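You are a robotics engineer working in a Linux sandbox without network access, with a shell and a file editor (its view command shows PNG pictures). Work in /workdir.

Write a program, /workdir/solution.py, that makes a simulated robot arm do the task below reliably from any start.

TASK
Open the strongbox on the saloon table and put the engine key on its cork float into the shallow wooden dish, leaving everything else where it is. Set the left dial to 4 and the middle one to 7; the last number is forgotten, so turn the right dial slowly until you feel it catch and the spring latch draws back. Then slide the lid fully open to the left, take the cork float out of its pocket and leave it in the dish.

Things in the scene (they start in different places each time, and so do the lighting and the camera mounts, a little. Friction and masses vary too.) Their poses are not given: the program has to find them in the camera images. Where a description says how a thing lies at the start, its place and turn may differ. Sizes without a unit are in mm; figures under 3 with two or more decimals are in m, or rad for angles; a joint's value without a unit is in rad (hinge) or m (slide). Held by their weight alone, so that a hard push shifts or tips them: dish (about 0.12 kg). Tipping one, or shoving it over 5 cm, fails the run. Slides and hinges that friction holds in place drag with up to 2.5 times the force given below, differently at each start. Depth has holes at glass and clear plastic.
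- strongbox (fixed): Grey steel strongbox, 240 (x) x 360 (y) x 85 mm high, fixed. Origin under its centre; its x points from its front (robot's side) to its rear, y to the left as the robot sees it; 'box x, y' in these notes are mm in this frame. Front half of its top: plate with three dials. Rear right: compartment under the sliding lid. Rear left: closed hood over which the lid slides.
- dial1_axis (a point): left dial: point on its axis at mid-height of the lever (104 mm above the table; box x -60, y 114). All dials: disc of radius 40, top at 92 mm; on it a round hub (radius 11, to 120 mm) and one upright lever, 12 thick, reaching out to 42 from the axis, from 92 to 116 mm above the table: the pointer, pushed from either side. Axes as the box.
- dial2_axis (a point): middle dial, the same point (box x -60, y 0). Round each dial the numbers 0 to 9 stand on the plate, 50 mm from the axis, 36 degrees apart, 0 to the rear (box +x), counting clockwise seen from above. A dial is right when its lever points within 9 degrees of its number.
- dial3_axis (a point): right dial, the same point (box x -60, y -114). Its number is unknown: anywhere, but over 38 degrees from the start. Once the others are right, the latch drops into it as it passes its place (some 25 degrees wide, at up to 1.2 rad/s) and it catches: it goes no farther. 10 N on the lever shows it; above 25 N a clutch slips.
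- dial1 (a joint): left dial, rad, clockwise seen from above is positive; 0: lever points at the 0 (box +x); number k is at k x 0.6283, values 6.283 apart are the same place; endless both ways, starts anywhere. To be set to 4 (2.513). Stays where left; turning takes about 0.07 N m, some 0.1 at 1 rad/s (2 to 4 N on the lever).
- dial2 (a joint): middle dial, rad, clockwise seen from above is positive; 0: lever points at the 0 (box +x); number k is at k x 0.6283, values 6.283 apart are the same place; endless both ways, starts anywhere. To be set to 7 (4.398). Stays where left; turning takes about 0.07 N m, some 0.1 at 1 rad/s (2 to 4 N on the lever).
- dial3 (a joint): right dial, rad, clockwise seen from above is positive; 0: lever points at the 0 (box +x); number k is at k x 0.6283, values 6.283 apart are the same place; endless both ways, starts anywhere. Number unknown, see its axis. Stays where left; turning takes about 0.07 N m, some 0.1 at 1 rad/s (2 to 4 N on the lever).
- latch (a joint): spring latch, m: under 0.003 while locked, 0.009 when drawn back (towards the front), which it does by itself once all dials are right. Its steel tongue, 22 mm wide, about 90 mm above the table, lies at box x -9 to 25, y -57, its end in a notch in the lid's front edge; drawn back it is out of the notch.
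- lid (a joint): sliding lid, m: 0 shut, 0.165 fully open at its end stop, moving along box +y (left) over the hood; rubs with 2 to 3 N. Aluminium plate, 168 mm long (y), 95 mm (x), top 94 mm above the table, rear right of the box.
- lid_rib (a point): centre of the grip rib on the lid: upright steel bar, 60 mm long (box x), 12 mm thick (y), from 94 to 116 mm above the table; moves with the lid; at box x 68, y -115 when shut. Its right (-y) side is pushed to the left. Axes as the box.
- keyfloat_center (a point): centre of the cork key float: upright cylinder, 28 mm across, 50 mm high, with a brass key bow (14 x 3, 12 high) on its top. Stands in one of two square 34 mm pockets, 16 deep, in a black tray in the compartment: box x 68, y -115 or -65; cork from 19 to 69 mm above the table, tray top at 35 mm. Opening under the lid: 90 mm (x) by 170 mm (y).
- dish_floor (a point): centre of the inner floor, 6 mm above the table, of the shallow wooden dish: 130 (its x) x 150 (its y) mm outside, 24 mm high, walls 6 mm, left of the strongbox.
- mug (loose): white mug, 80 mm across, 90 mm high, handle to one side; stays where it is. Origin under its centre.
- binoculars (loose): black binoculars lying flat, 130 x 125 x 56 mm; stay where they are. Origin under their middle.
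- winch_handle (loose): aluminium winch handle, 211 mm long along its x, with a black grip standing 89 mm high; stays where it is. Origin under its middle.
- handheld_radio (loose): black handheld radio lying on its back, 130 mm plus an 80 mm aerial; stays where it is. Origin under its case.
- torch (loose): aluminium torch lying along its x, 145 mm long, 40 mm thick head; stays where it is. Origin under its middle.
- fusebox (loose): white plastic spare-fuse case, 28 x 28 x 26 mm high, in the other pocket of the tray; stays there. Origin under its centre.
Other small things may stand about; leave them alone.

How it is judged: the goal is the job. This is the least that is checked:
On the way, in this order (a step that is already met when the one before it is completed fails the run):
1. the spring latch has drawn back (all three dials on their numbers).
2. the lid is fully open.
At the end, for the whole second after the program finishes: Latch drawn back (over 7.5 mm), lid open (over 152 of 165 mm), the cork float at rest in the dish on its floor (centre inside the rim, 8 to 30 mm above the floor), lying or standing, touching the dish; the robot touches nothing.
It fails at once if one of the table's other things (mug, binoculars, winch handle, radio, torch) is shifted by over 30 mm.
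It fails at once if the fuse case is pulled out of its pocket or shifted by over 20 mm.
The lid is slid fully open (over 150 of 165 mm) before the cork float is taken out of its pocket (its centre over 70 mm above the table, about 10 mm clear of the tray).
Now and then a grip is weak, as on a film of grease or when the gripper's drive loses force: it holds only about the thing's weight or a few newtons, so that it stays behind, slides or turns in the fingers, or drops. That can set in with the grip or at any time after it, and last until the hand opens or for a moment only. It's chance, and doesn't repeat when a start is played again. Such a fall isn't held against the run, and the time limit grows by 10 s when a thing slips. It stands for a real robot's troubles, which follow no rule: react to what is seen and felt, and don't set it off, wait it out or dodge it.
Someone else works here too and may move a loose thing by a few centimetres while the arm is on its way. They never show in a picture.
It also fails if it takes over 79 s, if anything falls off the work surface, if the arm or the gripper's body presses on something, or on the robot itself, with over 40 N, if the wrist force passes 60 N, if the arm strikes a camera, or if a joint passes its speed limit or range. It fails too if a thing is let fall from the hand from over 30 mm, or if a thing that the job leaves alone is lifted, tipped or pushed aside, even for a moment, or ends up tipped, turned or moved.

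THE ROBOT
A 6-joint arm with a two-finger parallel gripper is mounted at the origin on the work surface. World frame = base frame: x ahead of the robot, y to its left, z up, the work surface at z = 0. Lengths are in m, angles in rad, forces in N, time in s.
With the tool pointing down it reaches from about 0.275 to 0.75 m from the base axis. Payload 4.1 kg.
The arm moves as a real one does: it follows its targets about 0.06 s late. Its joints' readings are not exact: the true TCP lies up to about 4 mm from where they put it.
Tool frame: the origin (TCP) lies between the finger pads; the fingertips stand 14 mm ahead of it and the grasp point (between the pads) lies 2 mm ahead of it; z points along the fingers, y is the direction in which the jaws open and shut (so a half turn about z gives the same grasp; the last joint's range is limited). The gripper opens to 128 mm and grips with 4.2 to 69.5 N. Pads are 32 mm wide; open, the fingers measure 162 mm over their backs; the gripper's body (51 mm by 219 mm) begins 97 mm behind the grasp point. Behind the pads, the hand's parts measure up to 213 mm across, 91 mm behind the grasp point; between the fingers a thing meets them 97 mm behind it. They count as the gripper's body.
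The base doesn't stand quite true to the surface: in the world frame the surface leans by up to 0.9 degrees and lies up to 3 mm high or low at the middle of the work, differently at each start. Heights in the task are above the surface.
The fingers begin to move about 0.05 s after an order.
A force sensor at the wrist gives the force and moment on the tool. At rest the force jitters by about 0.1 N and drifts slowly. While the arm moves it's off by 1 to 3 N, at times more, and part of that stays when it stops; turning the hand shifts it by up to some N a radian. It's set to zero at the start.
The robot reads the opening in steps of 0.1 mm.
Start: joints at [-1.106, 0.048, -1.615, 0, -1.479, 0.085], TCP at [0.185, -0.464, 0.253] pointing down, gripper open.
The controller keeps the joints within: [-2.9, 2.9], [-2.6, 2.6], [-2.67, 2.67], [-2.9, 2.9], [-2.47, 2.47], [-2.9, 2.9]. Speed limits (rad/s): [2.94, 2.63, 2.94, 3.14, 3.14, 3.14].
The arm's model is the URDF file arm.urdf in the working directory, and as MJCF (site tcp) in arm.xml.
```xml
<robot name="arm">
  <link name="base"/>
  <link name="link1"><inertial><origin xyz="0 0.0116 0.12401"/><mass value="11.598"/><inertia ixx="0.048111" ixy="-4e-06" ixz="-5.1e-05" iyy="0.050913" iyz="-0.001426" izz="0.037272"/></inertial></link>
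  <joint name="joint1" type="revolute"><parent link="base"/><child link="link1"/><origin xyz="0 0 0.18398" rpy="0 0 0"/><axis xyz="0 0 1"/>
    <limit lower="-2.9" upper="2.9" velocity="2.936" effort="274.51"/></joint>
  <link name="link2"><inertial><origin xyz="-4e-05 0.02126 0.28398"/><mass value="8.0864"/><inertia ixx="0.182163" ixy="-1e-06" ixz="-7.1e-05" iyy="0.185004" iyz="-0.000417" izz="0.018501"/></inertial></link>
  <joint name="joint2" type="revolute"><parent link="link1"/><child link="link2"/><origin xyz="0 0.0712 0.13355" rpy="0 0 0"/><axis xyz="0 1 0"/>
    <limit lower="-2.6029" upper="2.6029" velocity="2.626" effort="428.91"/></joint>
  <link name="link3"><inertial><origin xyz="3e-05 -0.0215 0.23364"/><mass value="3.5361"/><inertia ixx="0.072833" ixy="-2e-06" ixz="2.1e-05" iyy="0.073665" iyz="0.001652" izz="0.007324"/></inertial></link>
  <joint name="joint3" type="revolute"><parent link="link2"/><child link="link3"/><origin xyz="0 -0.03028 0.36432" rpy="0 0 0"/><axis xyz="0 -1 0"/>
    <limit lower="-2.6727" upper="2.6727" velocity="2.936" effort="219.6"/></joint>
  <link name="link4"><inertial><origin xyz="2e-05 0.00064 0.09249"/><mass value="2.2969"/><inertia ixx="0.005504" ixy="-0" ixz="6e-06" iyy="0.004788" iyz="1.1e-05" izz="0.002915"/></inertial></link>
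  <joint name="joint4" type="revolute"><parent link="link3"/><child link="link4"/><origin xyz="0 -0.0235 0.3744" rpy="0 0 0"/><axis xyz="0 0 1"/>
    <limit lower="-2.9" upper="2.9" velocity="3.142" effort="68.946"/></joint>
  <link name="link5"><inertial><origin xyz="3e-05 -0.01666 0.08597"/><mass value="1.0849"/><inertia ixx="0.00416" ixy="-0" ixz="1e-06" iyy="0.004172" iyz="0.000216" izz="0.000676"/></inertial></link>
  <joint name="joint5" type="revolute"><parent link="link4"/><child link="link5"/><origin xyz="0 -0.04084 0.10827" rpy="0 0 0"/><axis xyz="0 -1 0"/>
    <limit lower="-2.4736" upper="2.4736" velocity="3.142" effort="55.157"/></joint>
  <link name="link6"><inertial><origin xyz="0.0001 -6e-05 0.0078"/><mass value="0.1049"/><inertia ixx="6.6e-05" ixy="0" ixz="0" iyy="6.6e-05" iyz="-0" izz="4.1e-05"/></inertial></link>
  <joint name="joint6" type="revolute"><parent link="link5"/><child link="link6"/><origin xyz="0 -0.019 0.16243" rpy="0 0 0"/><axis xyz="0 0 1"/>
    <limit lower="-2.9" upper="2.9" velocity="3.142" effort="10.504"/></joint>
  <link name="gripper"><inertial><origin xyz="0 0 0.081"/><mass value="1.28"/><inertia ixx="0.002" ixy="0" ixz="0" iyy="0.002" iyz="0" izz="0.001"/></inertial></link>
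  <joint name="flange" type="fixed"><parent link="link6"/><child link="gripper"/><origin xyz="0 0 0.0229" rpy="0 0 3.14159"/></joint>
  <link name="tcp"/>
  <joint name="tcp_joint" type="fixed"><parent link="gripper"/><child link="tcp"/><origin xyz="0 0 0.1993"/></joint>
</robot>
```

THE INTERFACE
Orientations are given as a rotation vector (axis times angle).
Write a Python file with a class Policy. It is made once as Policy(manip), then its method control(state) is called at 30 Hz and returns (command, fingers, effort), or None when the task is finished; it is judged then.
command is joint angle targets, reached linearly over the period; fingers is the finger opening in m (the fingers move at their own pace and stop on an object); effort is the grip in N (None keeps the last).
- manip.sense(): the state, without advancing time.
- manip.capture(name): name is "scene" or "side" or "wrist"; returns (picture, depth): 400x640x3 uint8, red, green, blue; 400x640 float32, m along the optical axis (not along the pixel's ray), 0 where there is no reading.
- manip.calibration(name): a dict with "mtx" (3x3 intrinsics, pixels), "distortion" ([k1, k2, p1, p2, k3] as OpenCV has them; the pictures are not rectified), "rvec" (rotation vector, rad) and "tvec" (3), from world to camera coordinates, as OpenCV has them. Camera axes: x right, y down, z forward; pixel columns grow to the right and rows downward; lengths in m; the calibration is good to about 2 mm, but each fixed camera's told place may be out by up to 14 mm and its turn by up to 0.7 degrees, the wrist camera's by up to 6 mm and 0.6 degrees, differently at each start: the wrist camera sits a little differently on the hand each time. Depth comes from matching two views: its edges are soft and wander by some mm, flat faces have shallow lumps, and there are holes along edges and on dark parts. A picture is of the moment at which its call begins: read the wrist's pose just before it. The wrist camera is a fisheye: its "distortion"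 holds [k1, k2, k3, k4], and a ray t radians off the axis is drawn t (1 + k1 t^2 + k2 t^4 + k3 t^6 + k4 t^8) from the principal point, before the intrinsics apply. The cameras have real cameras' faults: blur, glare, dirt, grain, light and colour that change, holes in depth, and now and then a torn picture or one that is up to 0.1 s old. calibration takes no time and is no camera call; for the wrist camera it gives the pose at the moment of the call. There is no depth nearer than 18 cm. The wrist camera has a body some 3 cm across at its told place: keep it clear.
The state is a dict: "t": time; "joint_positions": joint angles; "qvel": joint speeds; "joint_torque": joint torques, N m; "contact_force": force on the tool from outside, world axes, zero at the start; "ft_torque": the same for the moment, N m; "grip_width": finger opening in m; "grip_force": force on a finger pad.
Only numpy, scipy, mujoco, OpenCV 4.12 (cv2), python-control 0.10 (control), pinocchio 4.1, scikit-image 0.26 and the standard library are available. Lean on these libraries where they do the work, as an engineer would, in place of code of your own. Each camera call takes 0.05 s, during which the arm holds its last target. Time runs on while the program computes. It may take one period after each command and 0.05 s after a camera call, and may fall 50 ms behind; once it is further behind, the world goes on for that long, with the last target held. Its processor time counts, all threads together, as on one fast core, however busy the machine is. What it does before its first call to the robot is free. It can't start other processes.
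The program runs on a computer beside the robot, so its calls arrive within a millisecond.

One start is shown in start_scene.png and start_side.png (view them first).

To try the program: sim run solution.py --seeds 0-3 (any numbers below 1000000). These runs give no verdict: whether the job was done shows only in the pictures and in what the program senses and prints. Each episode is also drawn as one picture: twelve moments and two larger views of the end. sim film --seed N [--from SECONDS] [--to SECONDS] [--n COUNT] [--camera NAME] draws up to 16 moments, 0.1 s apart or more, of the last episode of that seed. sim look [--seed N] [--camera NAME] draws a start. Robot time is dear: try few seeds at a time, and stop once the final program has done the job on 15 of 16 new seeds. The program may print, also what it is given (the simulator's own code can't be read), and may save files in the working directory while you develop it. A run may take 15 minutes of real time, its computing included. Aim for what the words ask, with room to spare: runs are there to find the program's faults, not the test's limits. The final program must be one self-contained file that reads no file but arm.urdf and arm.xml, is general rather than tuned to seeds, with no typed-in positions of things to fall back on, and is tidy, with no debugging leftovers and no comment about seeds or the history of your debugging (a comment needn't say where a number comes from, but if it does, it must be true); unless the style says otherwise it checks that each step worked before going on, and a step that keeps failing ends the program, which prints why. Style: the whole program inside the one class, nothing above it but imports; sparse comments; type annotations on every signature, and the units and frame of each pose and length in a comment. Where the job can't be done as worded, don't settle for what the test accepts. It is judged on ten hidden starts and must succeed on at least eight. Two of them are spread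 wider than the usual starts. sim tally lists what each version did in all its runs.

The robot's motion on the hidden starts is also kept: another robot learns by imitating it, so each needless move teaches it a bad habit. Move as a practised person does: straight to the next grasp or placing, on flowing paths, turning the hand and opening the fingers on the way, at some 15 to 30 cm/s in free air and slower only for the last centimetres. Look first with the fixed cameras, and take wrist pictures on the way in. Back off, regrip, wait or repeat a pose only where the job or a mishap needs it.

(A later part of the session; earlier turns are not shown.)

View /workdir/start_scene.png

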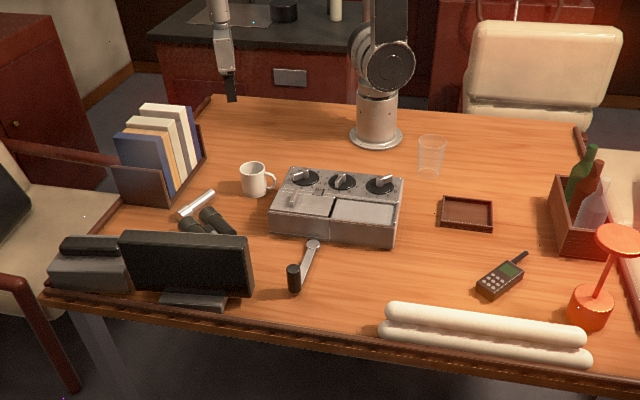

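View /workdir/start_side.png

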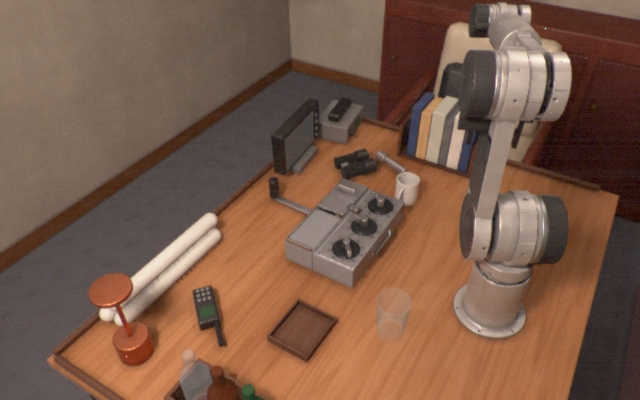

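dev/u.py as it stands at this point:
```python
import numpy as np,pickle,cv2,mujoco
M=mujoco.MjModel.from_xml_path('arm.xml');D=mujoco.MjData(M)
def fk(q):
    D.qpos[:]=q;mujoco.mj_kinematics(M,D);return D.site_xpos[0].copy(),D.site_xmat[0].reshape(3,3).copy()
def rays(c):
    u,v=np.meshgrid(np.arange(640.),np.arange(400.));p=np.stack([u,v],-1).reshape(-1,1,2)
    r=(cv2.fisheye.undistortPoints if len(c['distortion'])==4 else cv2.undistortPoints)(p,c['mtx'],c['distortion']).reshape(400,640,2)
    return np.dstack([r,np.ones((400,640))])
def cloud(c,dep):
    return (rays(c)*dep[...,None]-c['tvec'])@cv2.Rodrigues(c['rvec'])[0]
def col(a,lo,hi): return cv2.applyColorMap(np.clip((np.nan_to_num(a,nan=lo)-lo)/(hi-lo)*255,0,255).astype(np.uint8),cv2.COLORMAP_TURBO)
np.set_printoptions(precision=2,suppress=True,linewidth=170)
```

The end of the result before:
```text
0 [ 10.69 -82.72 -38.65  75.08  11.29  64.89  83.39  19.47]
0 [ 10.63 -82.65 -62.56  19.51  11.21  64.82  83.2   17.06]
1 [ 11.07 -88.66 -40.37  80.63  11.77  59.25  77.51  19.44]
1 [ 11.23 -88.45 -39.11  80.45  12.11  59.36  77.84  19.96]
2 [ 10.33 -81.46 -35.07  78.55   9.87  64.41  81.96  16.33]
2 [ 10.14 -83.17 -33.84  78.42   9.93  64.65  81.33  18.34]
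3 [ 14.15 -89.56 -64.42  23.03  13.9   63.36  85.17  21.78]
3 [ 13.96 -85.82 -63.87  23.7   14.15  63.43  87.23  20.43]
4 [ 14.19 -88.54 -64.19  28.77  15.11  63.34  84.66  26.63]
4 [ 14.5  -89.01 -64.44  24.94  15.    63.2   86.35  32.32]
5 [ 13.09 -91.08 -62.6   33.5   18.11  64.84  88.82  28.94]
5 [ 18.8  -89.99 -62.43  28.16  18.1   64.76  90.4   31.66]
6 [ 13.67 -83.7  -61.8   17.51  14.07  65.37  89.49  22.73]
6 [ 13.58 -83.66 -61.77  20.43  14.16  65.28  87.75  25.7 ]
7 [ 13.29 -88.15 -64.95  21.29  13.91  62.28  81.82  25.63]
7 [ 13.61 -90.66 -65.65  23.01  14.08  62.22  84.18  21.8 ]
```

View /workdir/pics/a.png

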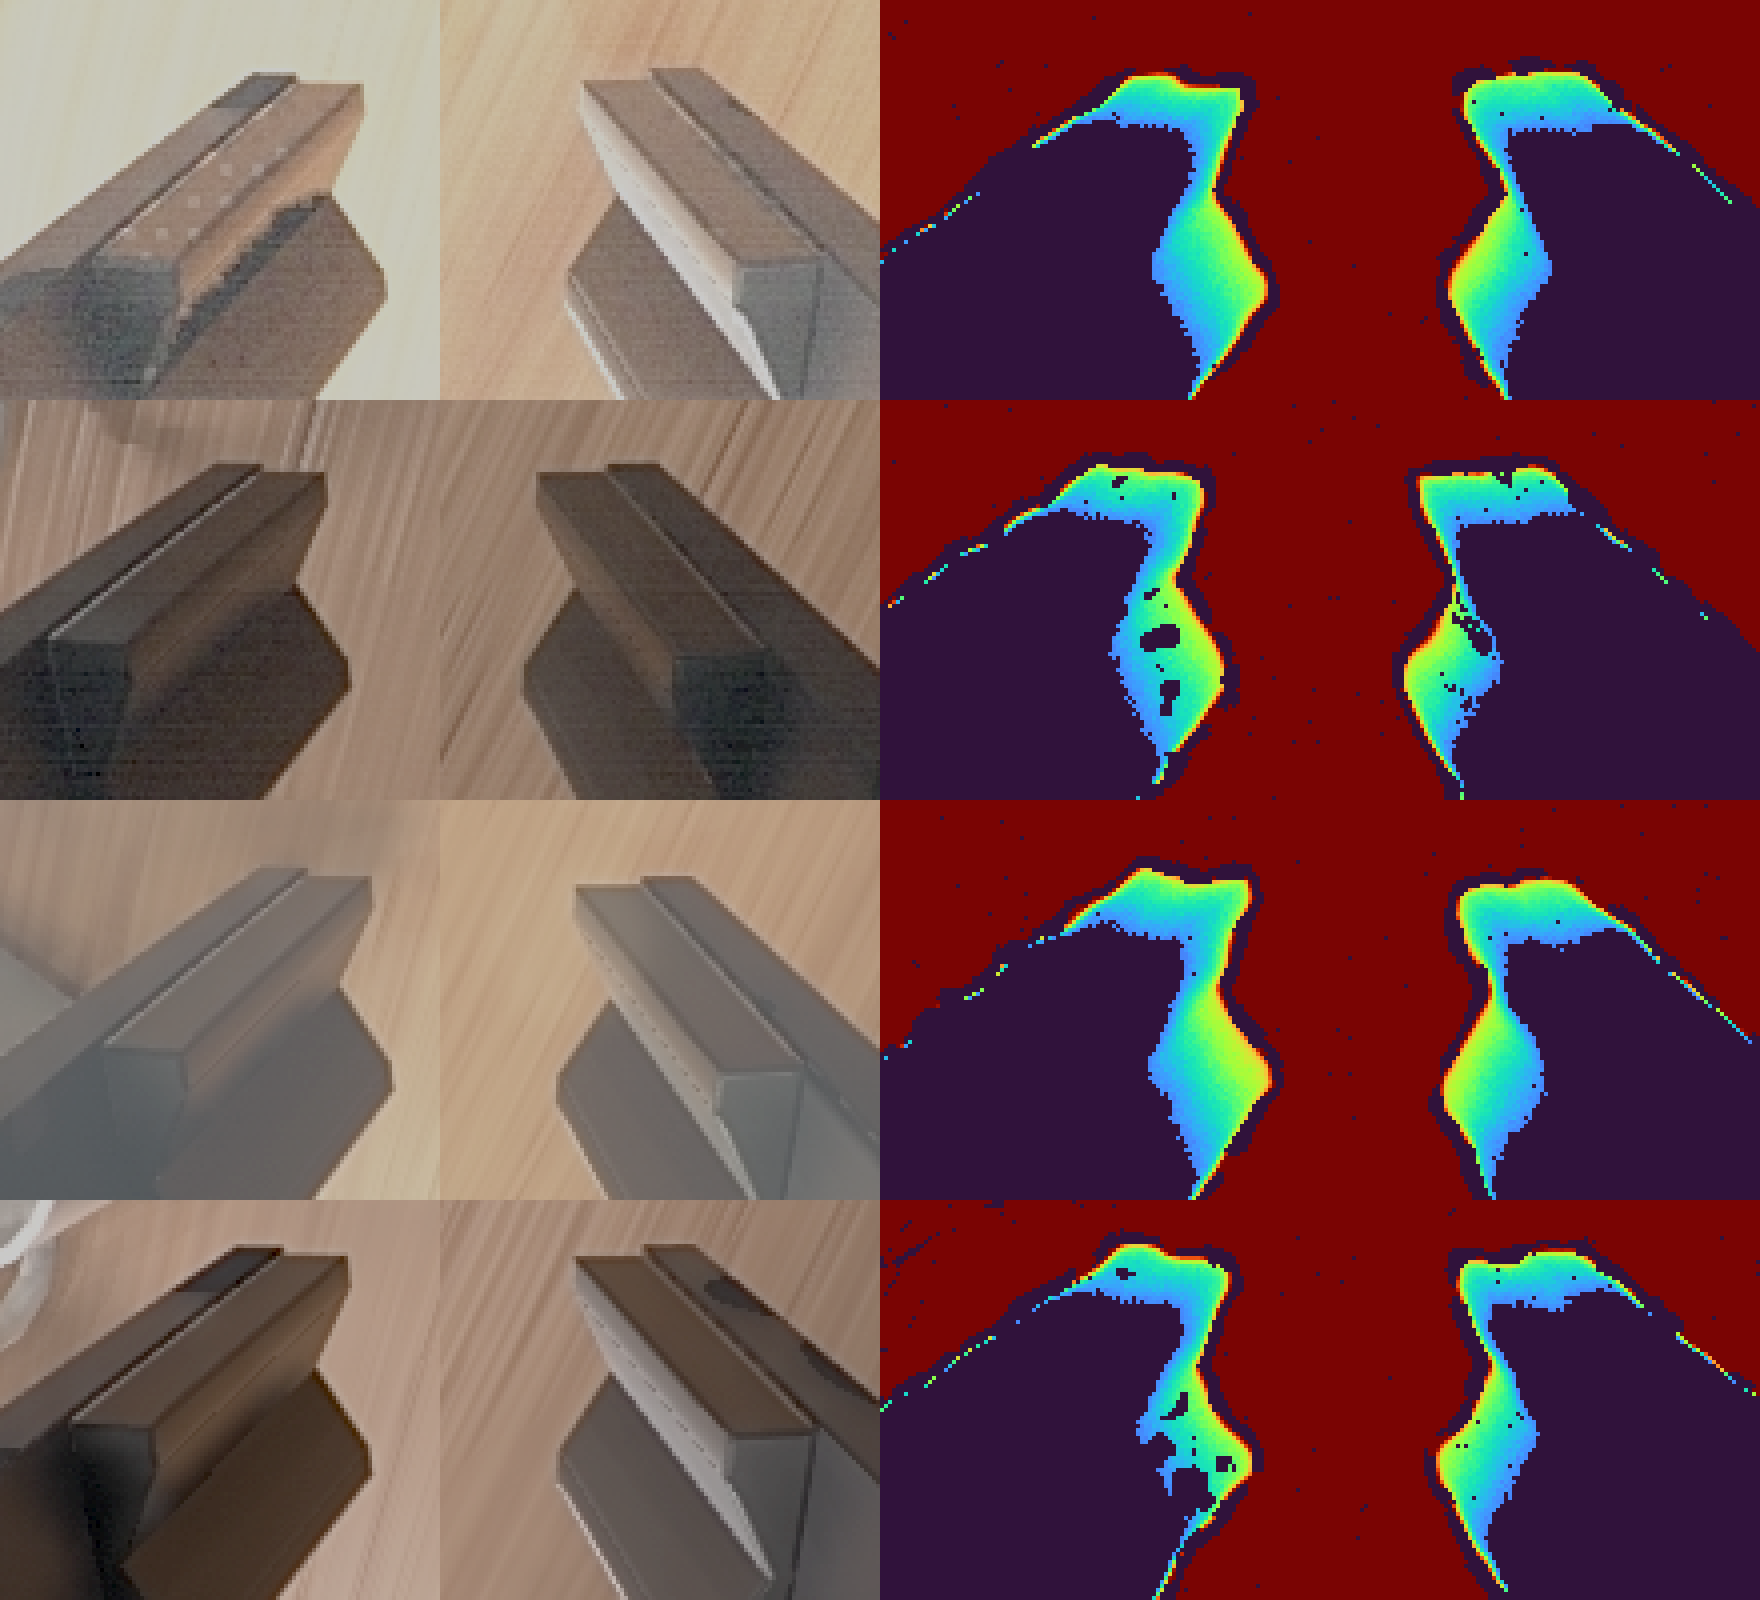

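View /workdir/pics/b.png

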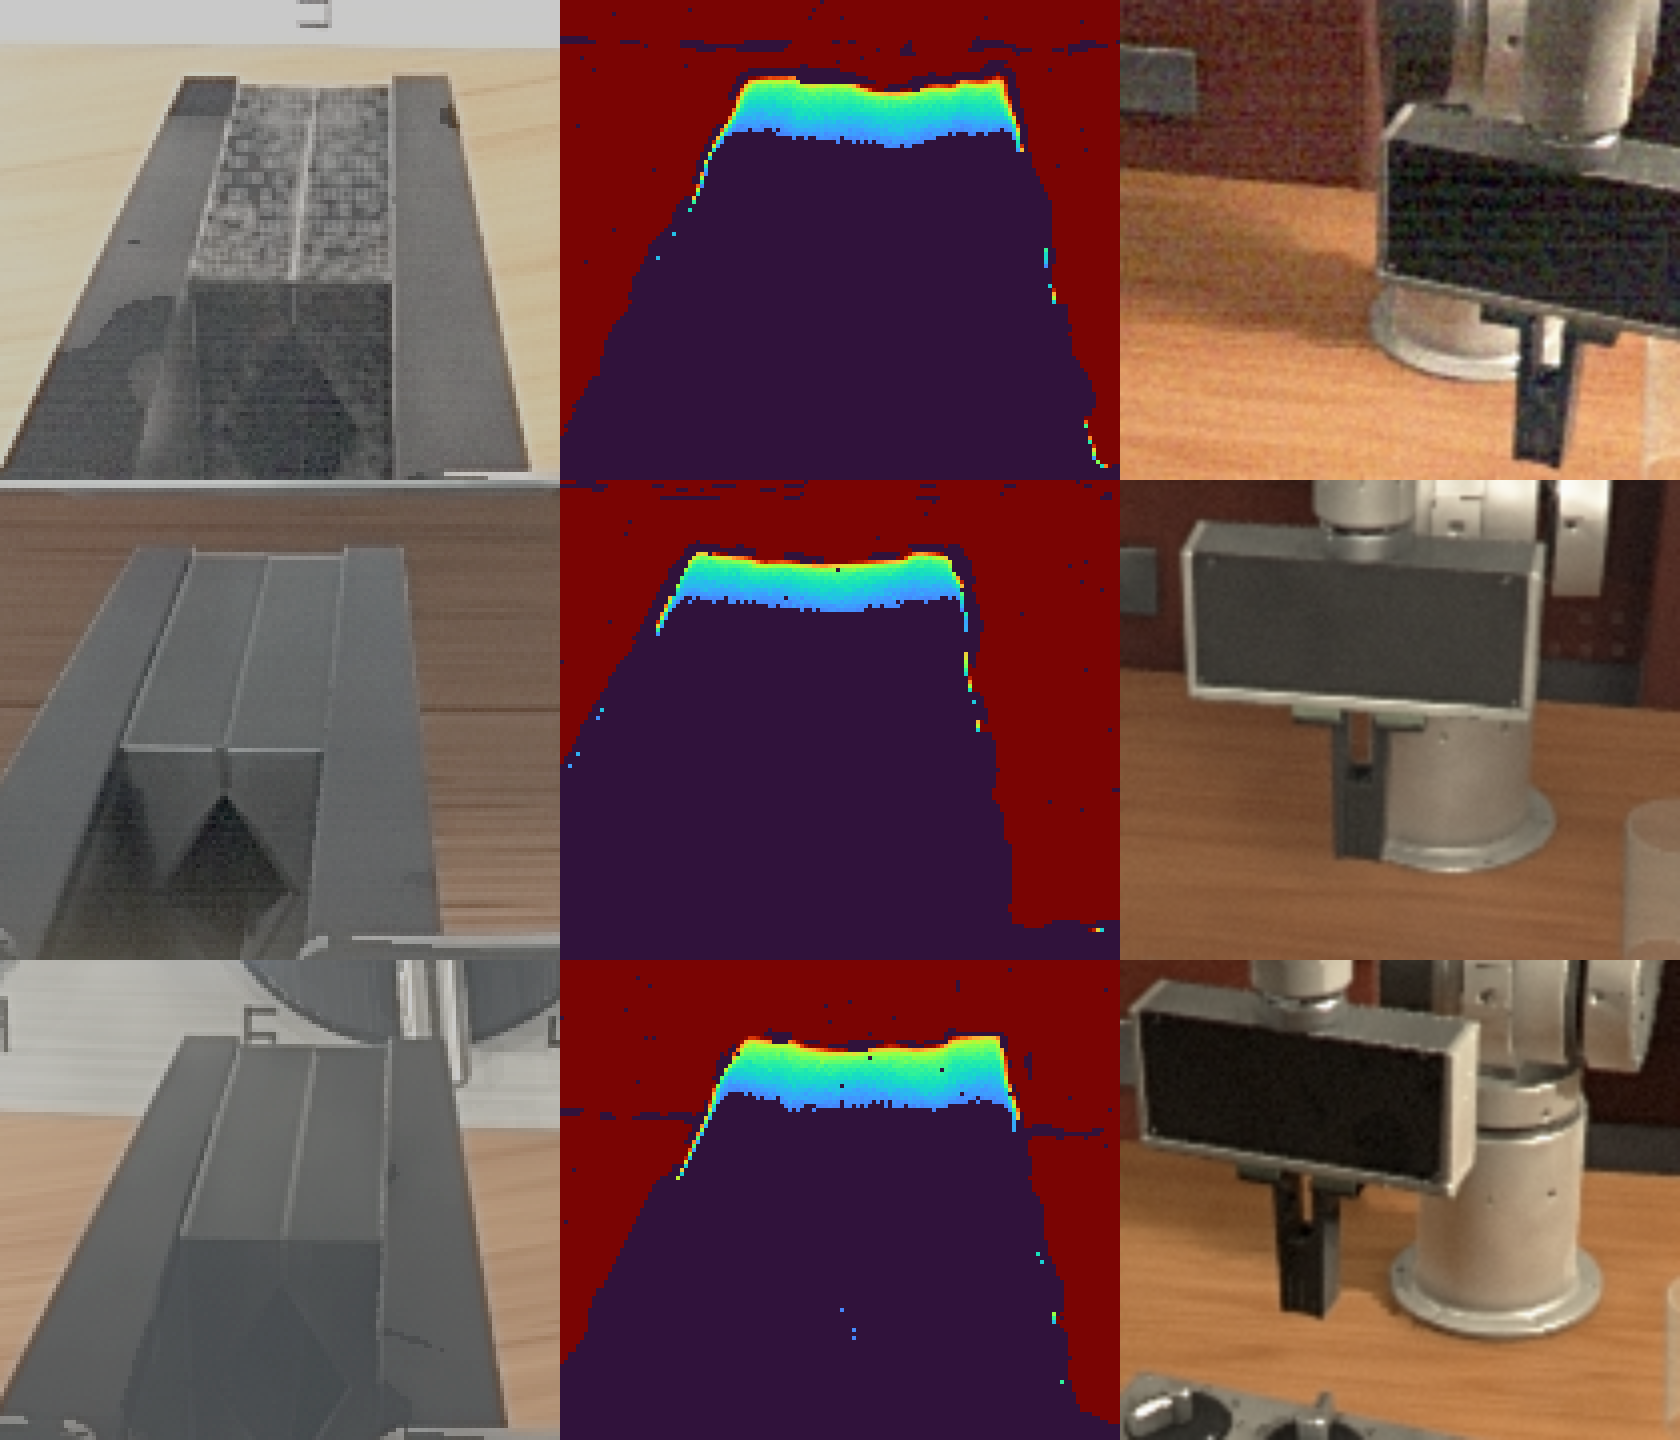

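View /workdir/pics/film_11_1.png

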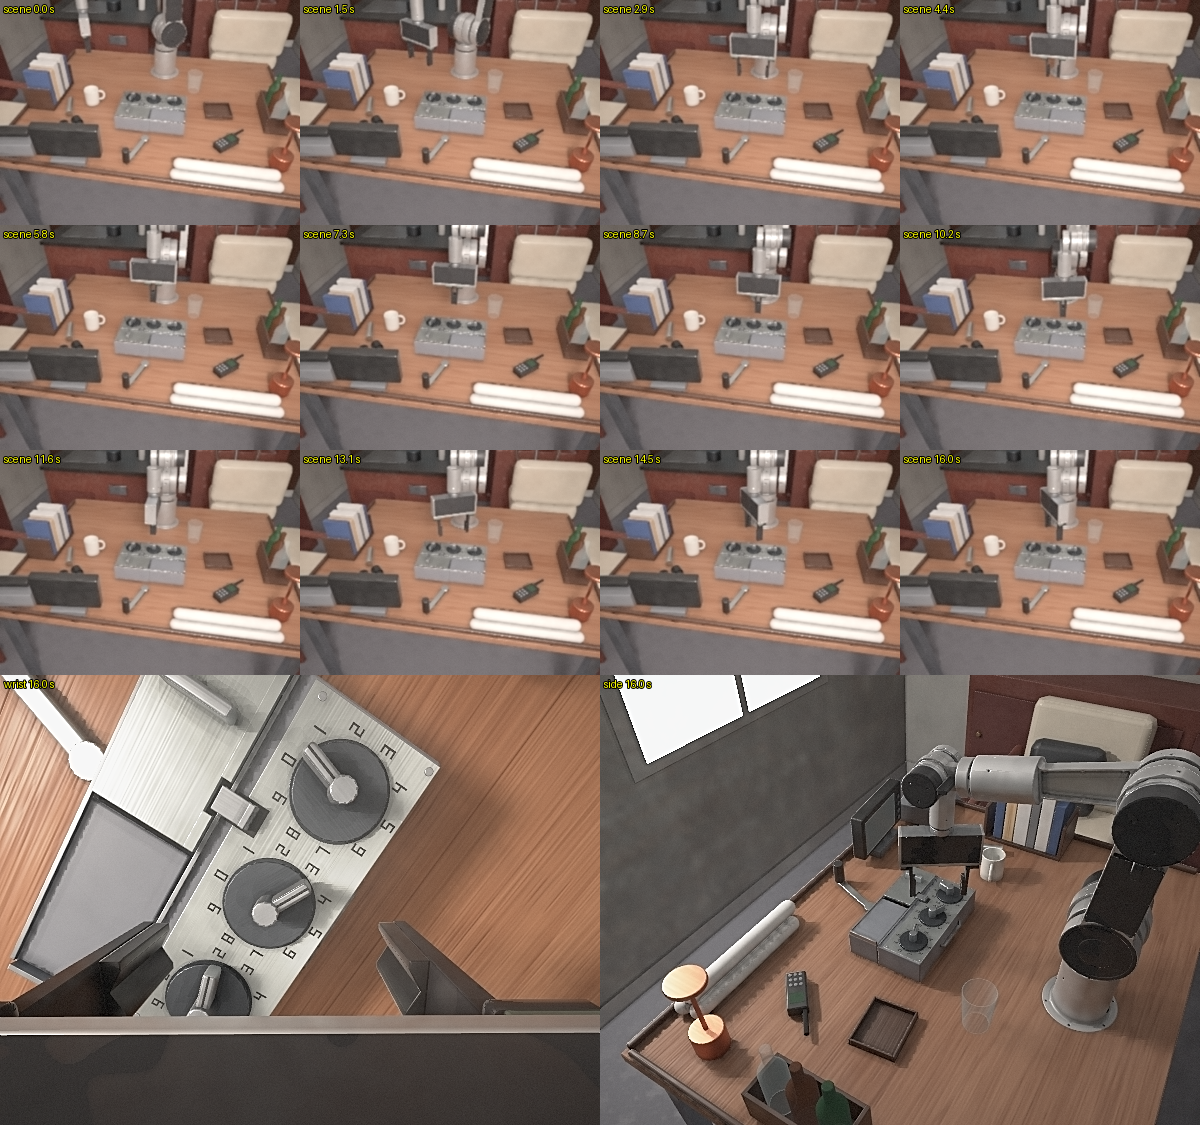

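```bash
cd /workdir; cat > dev/v4.py <<'E'
from u import *
import time
from scipy.optimize import least_squares
def plane(P,tol=(.008,.004,.002,.002)):
    A=np.c_[P[:,:2],np.ones(len(P))];c=np.array([0,0,np.median(P[:,2])])
    for t in tol:
        k=abs(A@c-P[:,2])<t;c=np.linalg.lstsq(A[k],P[k,2],rcond=None)[0]
    return c
T=[]
for f in ['1194620','1054618','1353522']:
    L,o,a=pickle.load(open(f'data/l_{f}.pkl','rb'));W=[l for l in L if l[0]=='wrist']
    Rb=np.array([[np.cos(a),-np.sin(a),0],[np.sin(a),np.cos(a),0],[0,0,1]]);row=[]
    print(f)
    for i,(n,c,im,dep,st) in enumerate(W):
        if i==0: continue
        p,R=fk(st['joint_positions']);C=cloud(c,dep)
        if st['grip_width']<.001 and p[2]>.19:
            near=((dep>0)&(dep<.215)).astype(np.uint8)
            hand=((dep<.215)).astype(np.uint8)
            core=cv2.erode(cv2.morphologyEx(hand,cv2.MORPH_OPEN,np.ones((5,5))),np.ones((11,11)))&near
            Q=((C-p)@R*1000)
            r=rays(c)@cv2.Rodrigues(c['rvec'])[0]@R; pc=(-cv2.Rodrigues(c['rvec'])[0].T@c['tvec']-p)@R*1000
            x=np.median(Q[core>0][:,0]); S=pc+r*((x-pc[0])/r[...,0])[...,None]; S=S[(near>0)]
            zt=np.percentile(S[:,2],97); S=S[S[:,2]>zt-10]
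            print('   tip x',x,'z',zt,'y',np.percentile(S[:,1],[1,99]),S[:,1].mean())
        B=(C-np.r_[o,0])@Rb;ok=(dep>0)&(B[...,2]<.135)
        P=B[ok]
        ct=plane(P[abs(P[:,2])<.02]);cp=plane(P[(abs(P[:,2]-ct[2]-.085)<.006)&(P[:,0]<0)])
        h=B[...,2]-B[...,0]*cp[0]-B[...,1]*cp[1]-cp[2]+.085
        res=[];hub=[]
        for y in(.114,0,-.114):
            k=ok&(h>.110)&(np.hypot(B[...,0]+.06,B[...,1]-y)<.06);Q=B[k][:,:2];H=h[k]
            if len(Q)<100: hub.append([np.nan]*2);res.append(np.nan);continue
            g=np.zeros((140,140),np.float32);ij=np.round((Q-[-.06,y])*1000+70).astype(int);g[ij[:,0],ij[:,1]]=1
            g=cv2.morphologyEx(g,cv2.MORPH_CLOSE,np.ones((3,3)))
            s=cv2.GaussianBlur(g,(0,0),7);cc=(np.array(np.unravel_index(s.argmax(),s.shape))-70)/1000+[-.06,y]
            for _ in range(8):
                d=Q-cc;r=np.hypot(*d.T);v=d[(r>.018)&(r<.046)].mean(0);v/=np.linalg.norm(v);cc=Q[r<.0135].mean(0)-v*.0009
            hub.append(cc);res.append(np.degrees(-np.arctan2(v[1],v[0])))
            ht=np.median(H[r<.007])
        hub=np.array(hub)*1000;e=hub[0]-hub[2]
        print(i,'tab',ct*[57.3,57.3,1000],'pl',cp*[57.3,57.3,1000],hub.ravel(),np.array([np.hypot(*e),np.degrees(np.arctan2(-e[0],e[1])),ht*1000]),np.array(res))
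        if i in(1,4,6): row.append(col(np.where(ok,h,0),.075,.125))
    T.append(np.hstack(row))
cv2.imwrite('pics/a.png',np.vstack(T))
E
python3 dev/v4.py 2>&1 | grep -v Warn
```

View /workdir/pics/a.png

```text
1194620
1 tab [-0.13  0.95  6.88] pl [-0.09  0.95 92.97] [ -56.31  116.18  -58.      4.56  -59.13 -107.52] [223.71  -0.72 119.08] [100.03  89.56  22.96]
2 tab [-0.13  0.95  6.9 ] pl [-0.14  0.94 92.94] [ -55.9   116.66  -58.2     4.45  -59.14 -107.57] [224.26  -0.83 118.99] [99.52 89.59 19.98]
   tip x 10.740660094565149 z 11.026264795987002 y [-14.57  16.59] 1.1376244694218145
3 tab [-0.13  0.96  6.89] pl [-0.09  0.95 92.96] [ -55.93  116.47  -57.84    4.12  -59.27 -107.66] [224.16  -0.85 119.13] [97.87 94.34 20.55]
   tip x 10.803102761583435 z 10.066792997158856 y [-14.29  16.3 ] 0.5475284163128561
4 tab [-0.12  0.96  6.68] pl [-0.09  0.95 92.74] [ -56.91  115.75  -58.84    4.64  -60.51 -107.92] [223.7   -0.92 119.14] [96.27 89.05 18.23]
5 tab [-0.11  0.97  6.83] pl [-0.1   0.95 92.88] [ -56.84  115.42  -58.      3.84  -60.22 -107.39] [222.84  -0.87 119.09] [96.58 96.23 20.18]
6 tab [-0.15  0.97  6.53] pl [-0.1   0.96 92.63] [ -55.54  115.51  -57.07    5.5   -58.41 -106.73] [222.26  -0.74 118.68] [96.97 91.85 22.27]
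   tip x 10.786659847765602 z 11.497962764906543 y [-14.81  16.31] 0.8271687765228347
7 tab [-0.52  0.2   6.49] pl [-0.48  0.21 92.6 ] [-52.8  113.45 -53.98   2.74    nan    nan] [   nan    nan 119.05] [ 97.52 112.62    nan]
8 tab [0.43 0.84 7.43] pl [ 0.48  0.86 93.58] [ -55.14  107.64  -56.89    5.98  -58.56 -105.52] [213.19  -0.92 119.11] [94.33 89.47 18.22]
1054618
1 tab [-0.82  0.03  4.05] pl [-0.72  0.04 89.91] [ -51.41  122.48  -51.07    9.66  -50.33 -102.42] [224.9    0.28 119.05] [ 79.9  117.56  18.81]
2 tab [-0.83  0.04  4.05] pl [-0.76  0.03 89.87] [ -51.45  122.45  -50.76    9.68  -50.62 -102.87] [225.32   0.21 118.96] [ 75.69 118.29  15.63]
   tip x 12.034895667274053 z 9.042922571037895 y [-20.48  10.36] -4.830926805712056
3 tab [-0.84  0.04  4.04] pl [-0.77  0.04 89.87] [ -51.82  122.38  -51.11    9.37  -50.37 -102.7 ] [225.09   0.37 119.1 ] [ 73.72 121.63  15.96]
   tip x 12.203375552388987 z 8.46505617507425 y [-20.44  10.37] -5.155131570849372
4 tab [-0.83  0.04  3.64] pl [-0.77  0.04 89.43] [ -52.3   121.88  -51.79    9.88  -51.01 -101.74] [223.62   0.33 119.12] [ 72.35 117.13  17.07]
5 tab [-0.82  0.04  3.54] pl [-0.78  0.03 89.29] [ -51.97  120.89  -51.54    9.65  -50.24 -101.37] [222.27   0.45 118.88] [ 72.12 117.04  17.5 ]
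6 tab [-0.83  0.06  3.67] pl [-0.77  0.06 89.46] [ -50.69  121.98  -49.91   11.73  -49.52 -101.06] [223.05   0.3  118.92] [ 76.26 118.96  16.87]
   tip x 12.231997730892974 z 8.719939406008322 y [-20.65  10.38] -5.348858164843637
7 tab [-0.83 -0.41  3.81] pl [-0.76 -0.41 89.64] [-54.15 114.84 -52.8    3.47    nan    nan] [   nan    nan 119.19] [ 73.37 139.78    nan]
8 tab [-0.54  0.11  4.22] pl [-0.4   0.13 90.14] [ -43.25  110.48  -45.95    9.32  -44.83 -102.18] [212.66  -0.43 118.83] [ 73.83 116.94  16.65]
1353522
1 tab [ 0.09  0.31 -0.49] pl [-0.06  0.29 85.07] [ -81.47   96.85  -84.68  -14.03  -65.52 -141.99] [239.37   3.82 114.73] [ -11.79  175.71 -138.57]
2 tab [ 0.09  0.31 -0.48] pl [-0.11  0.28 85.04] [ -79.98   97.62  -84.38  -13.89  -88.83 -126.66] [224.46  -2.26 119.14] [ -8.66 168.78  32.49]
   tip x 10.370741465824828 z 11.41602787833577 y [-15.52  15.58] 0.08912902633290505
3 tab [ 0.09  0.3  -0.49] pl [-0.1   0.28 85.02] [ -81.03   97.38     nan     nan  -87.83 -126.55] [224.03  -1.74 119.15] [-8.51   nan 34.74]
   tip x 10.116765295915354 z 12.213632749840182 y [-15.3   15.89] 0.7175884999166027
4 tab [ 0.09  0.31 -0.73] pl [-0.06  0.3  84.87] [ -82.19   97.49  -86.05  -14.11  -89.79 -126.16] [223.78  -1.95 118.77] [ -7.56 177.64  33.64]
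5 tab [ 0.08  0.31 -0.78] pl [-0.08  0.3  84.76] [ -81.96   96.91  -85.69  -14.5   -89.36 -125.73] [222.77  -1.9  119.08] [  -9.34 -158.92   34.17]
6 tab [ 0.08  0.32 -0.27] pl [-0.18  0.32 85.13] [ -78.39  100.18  -84.23  -12.29  -88.82 -124.17] [224.59  -2.66 118.63] [ -3.27 178.1   36.9 ]
   tip x 10.375607730187877 z 11.41638184312694 y [-15.76  15.94] 0.19429365263183732
7 tab [ 0.32  0.41 -0.33] pl [ 0.21  0.43 85.3 ] [ -76.14   94.68 -105.56  -19.36     nan     nan] [   nan    nan 114.69] [ -9.1  -21.76    nan]
8 tab [-0.02  0.45 -0.75] pl [-0.15  0.41 84.86] [ -51.67  106.22  -84.05  -11.05  -87.42 -122.71] [231.71  -8.87 119.01] [160.52 175.51  33.19]
```

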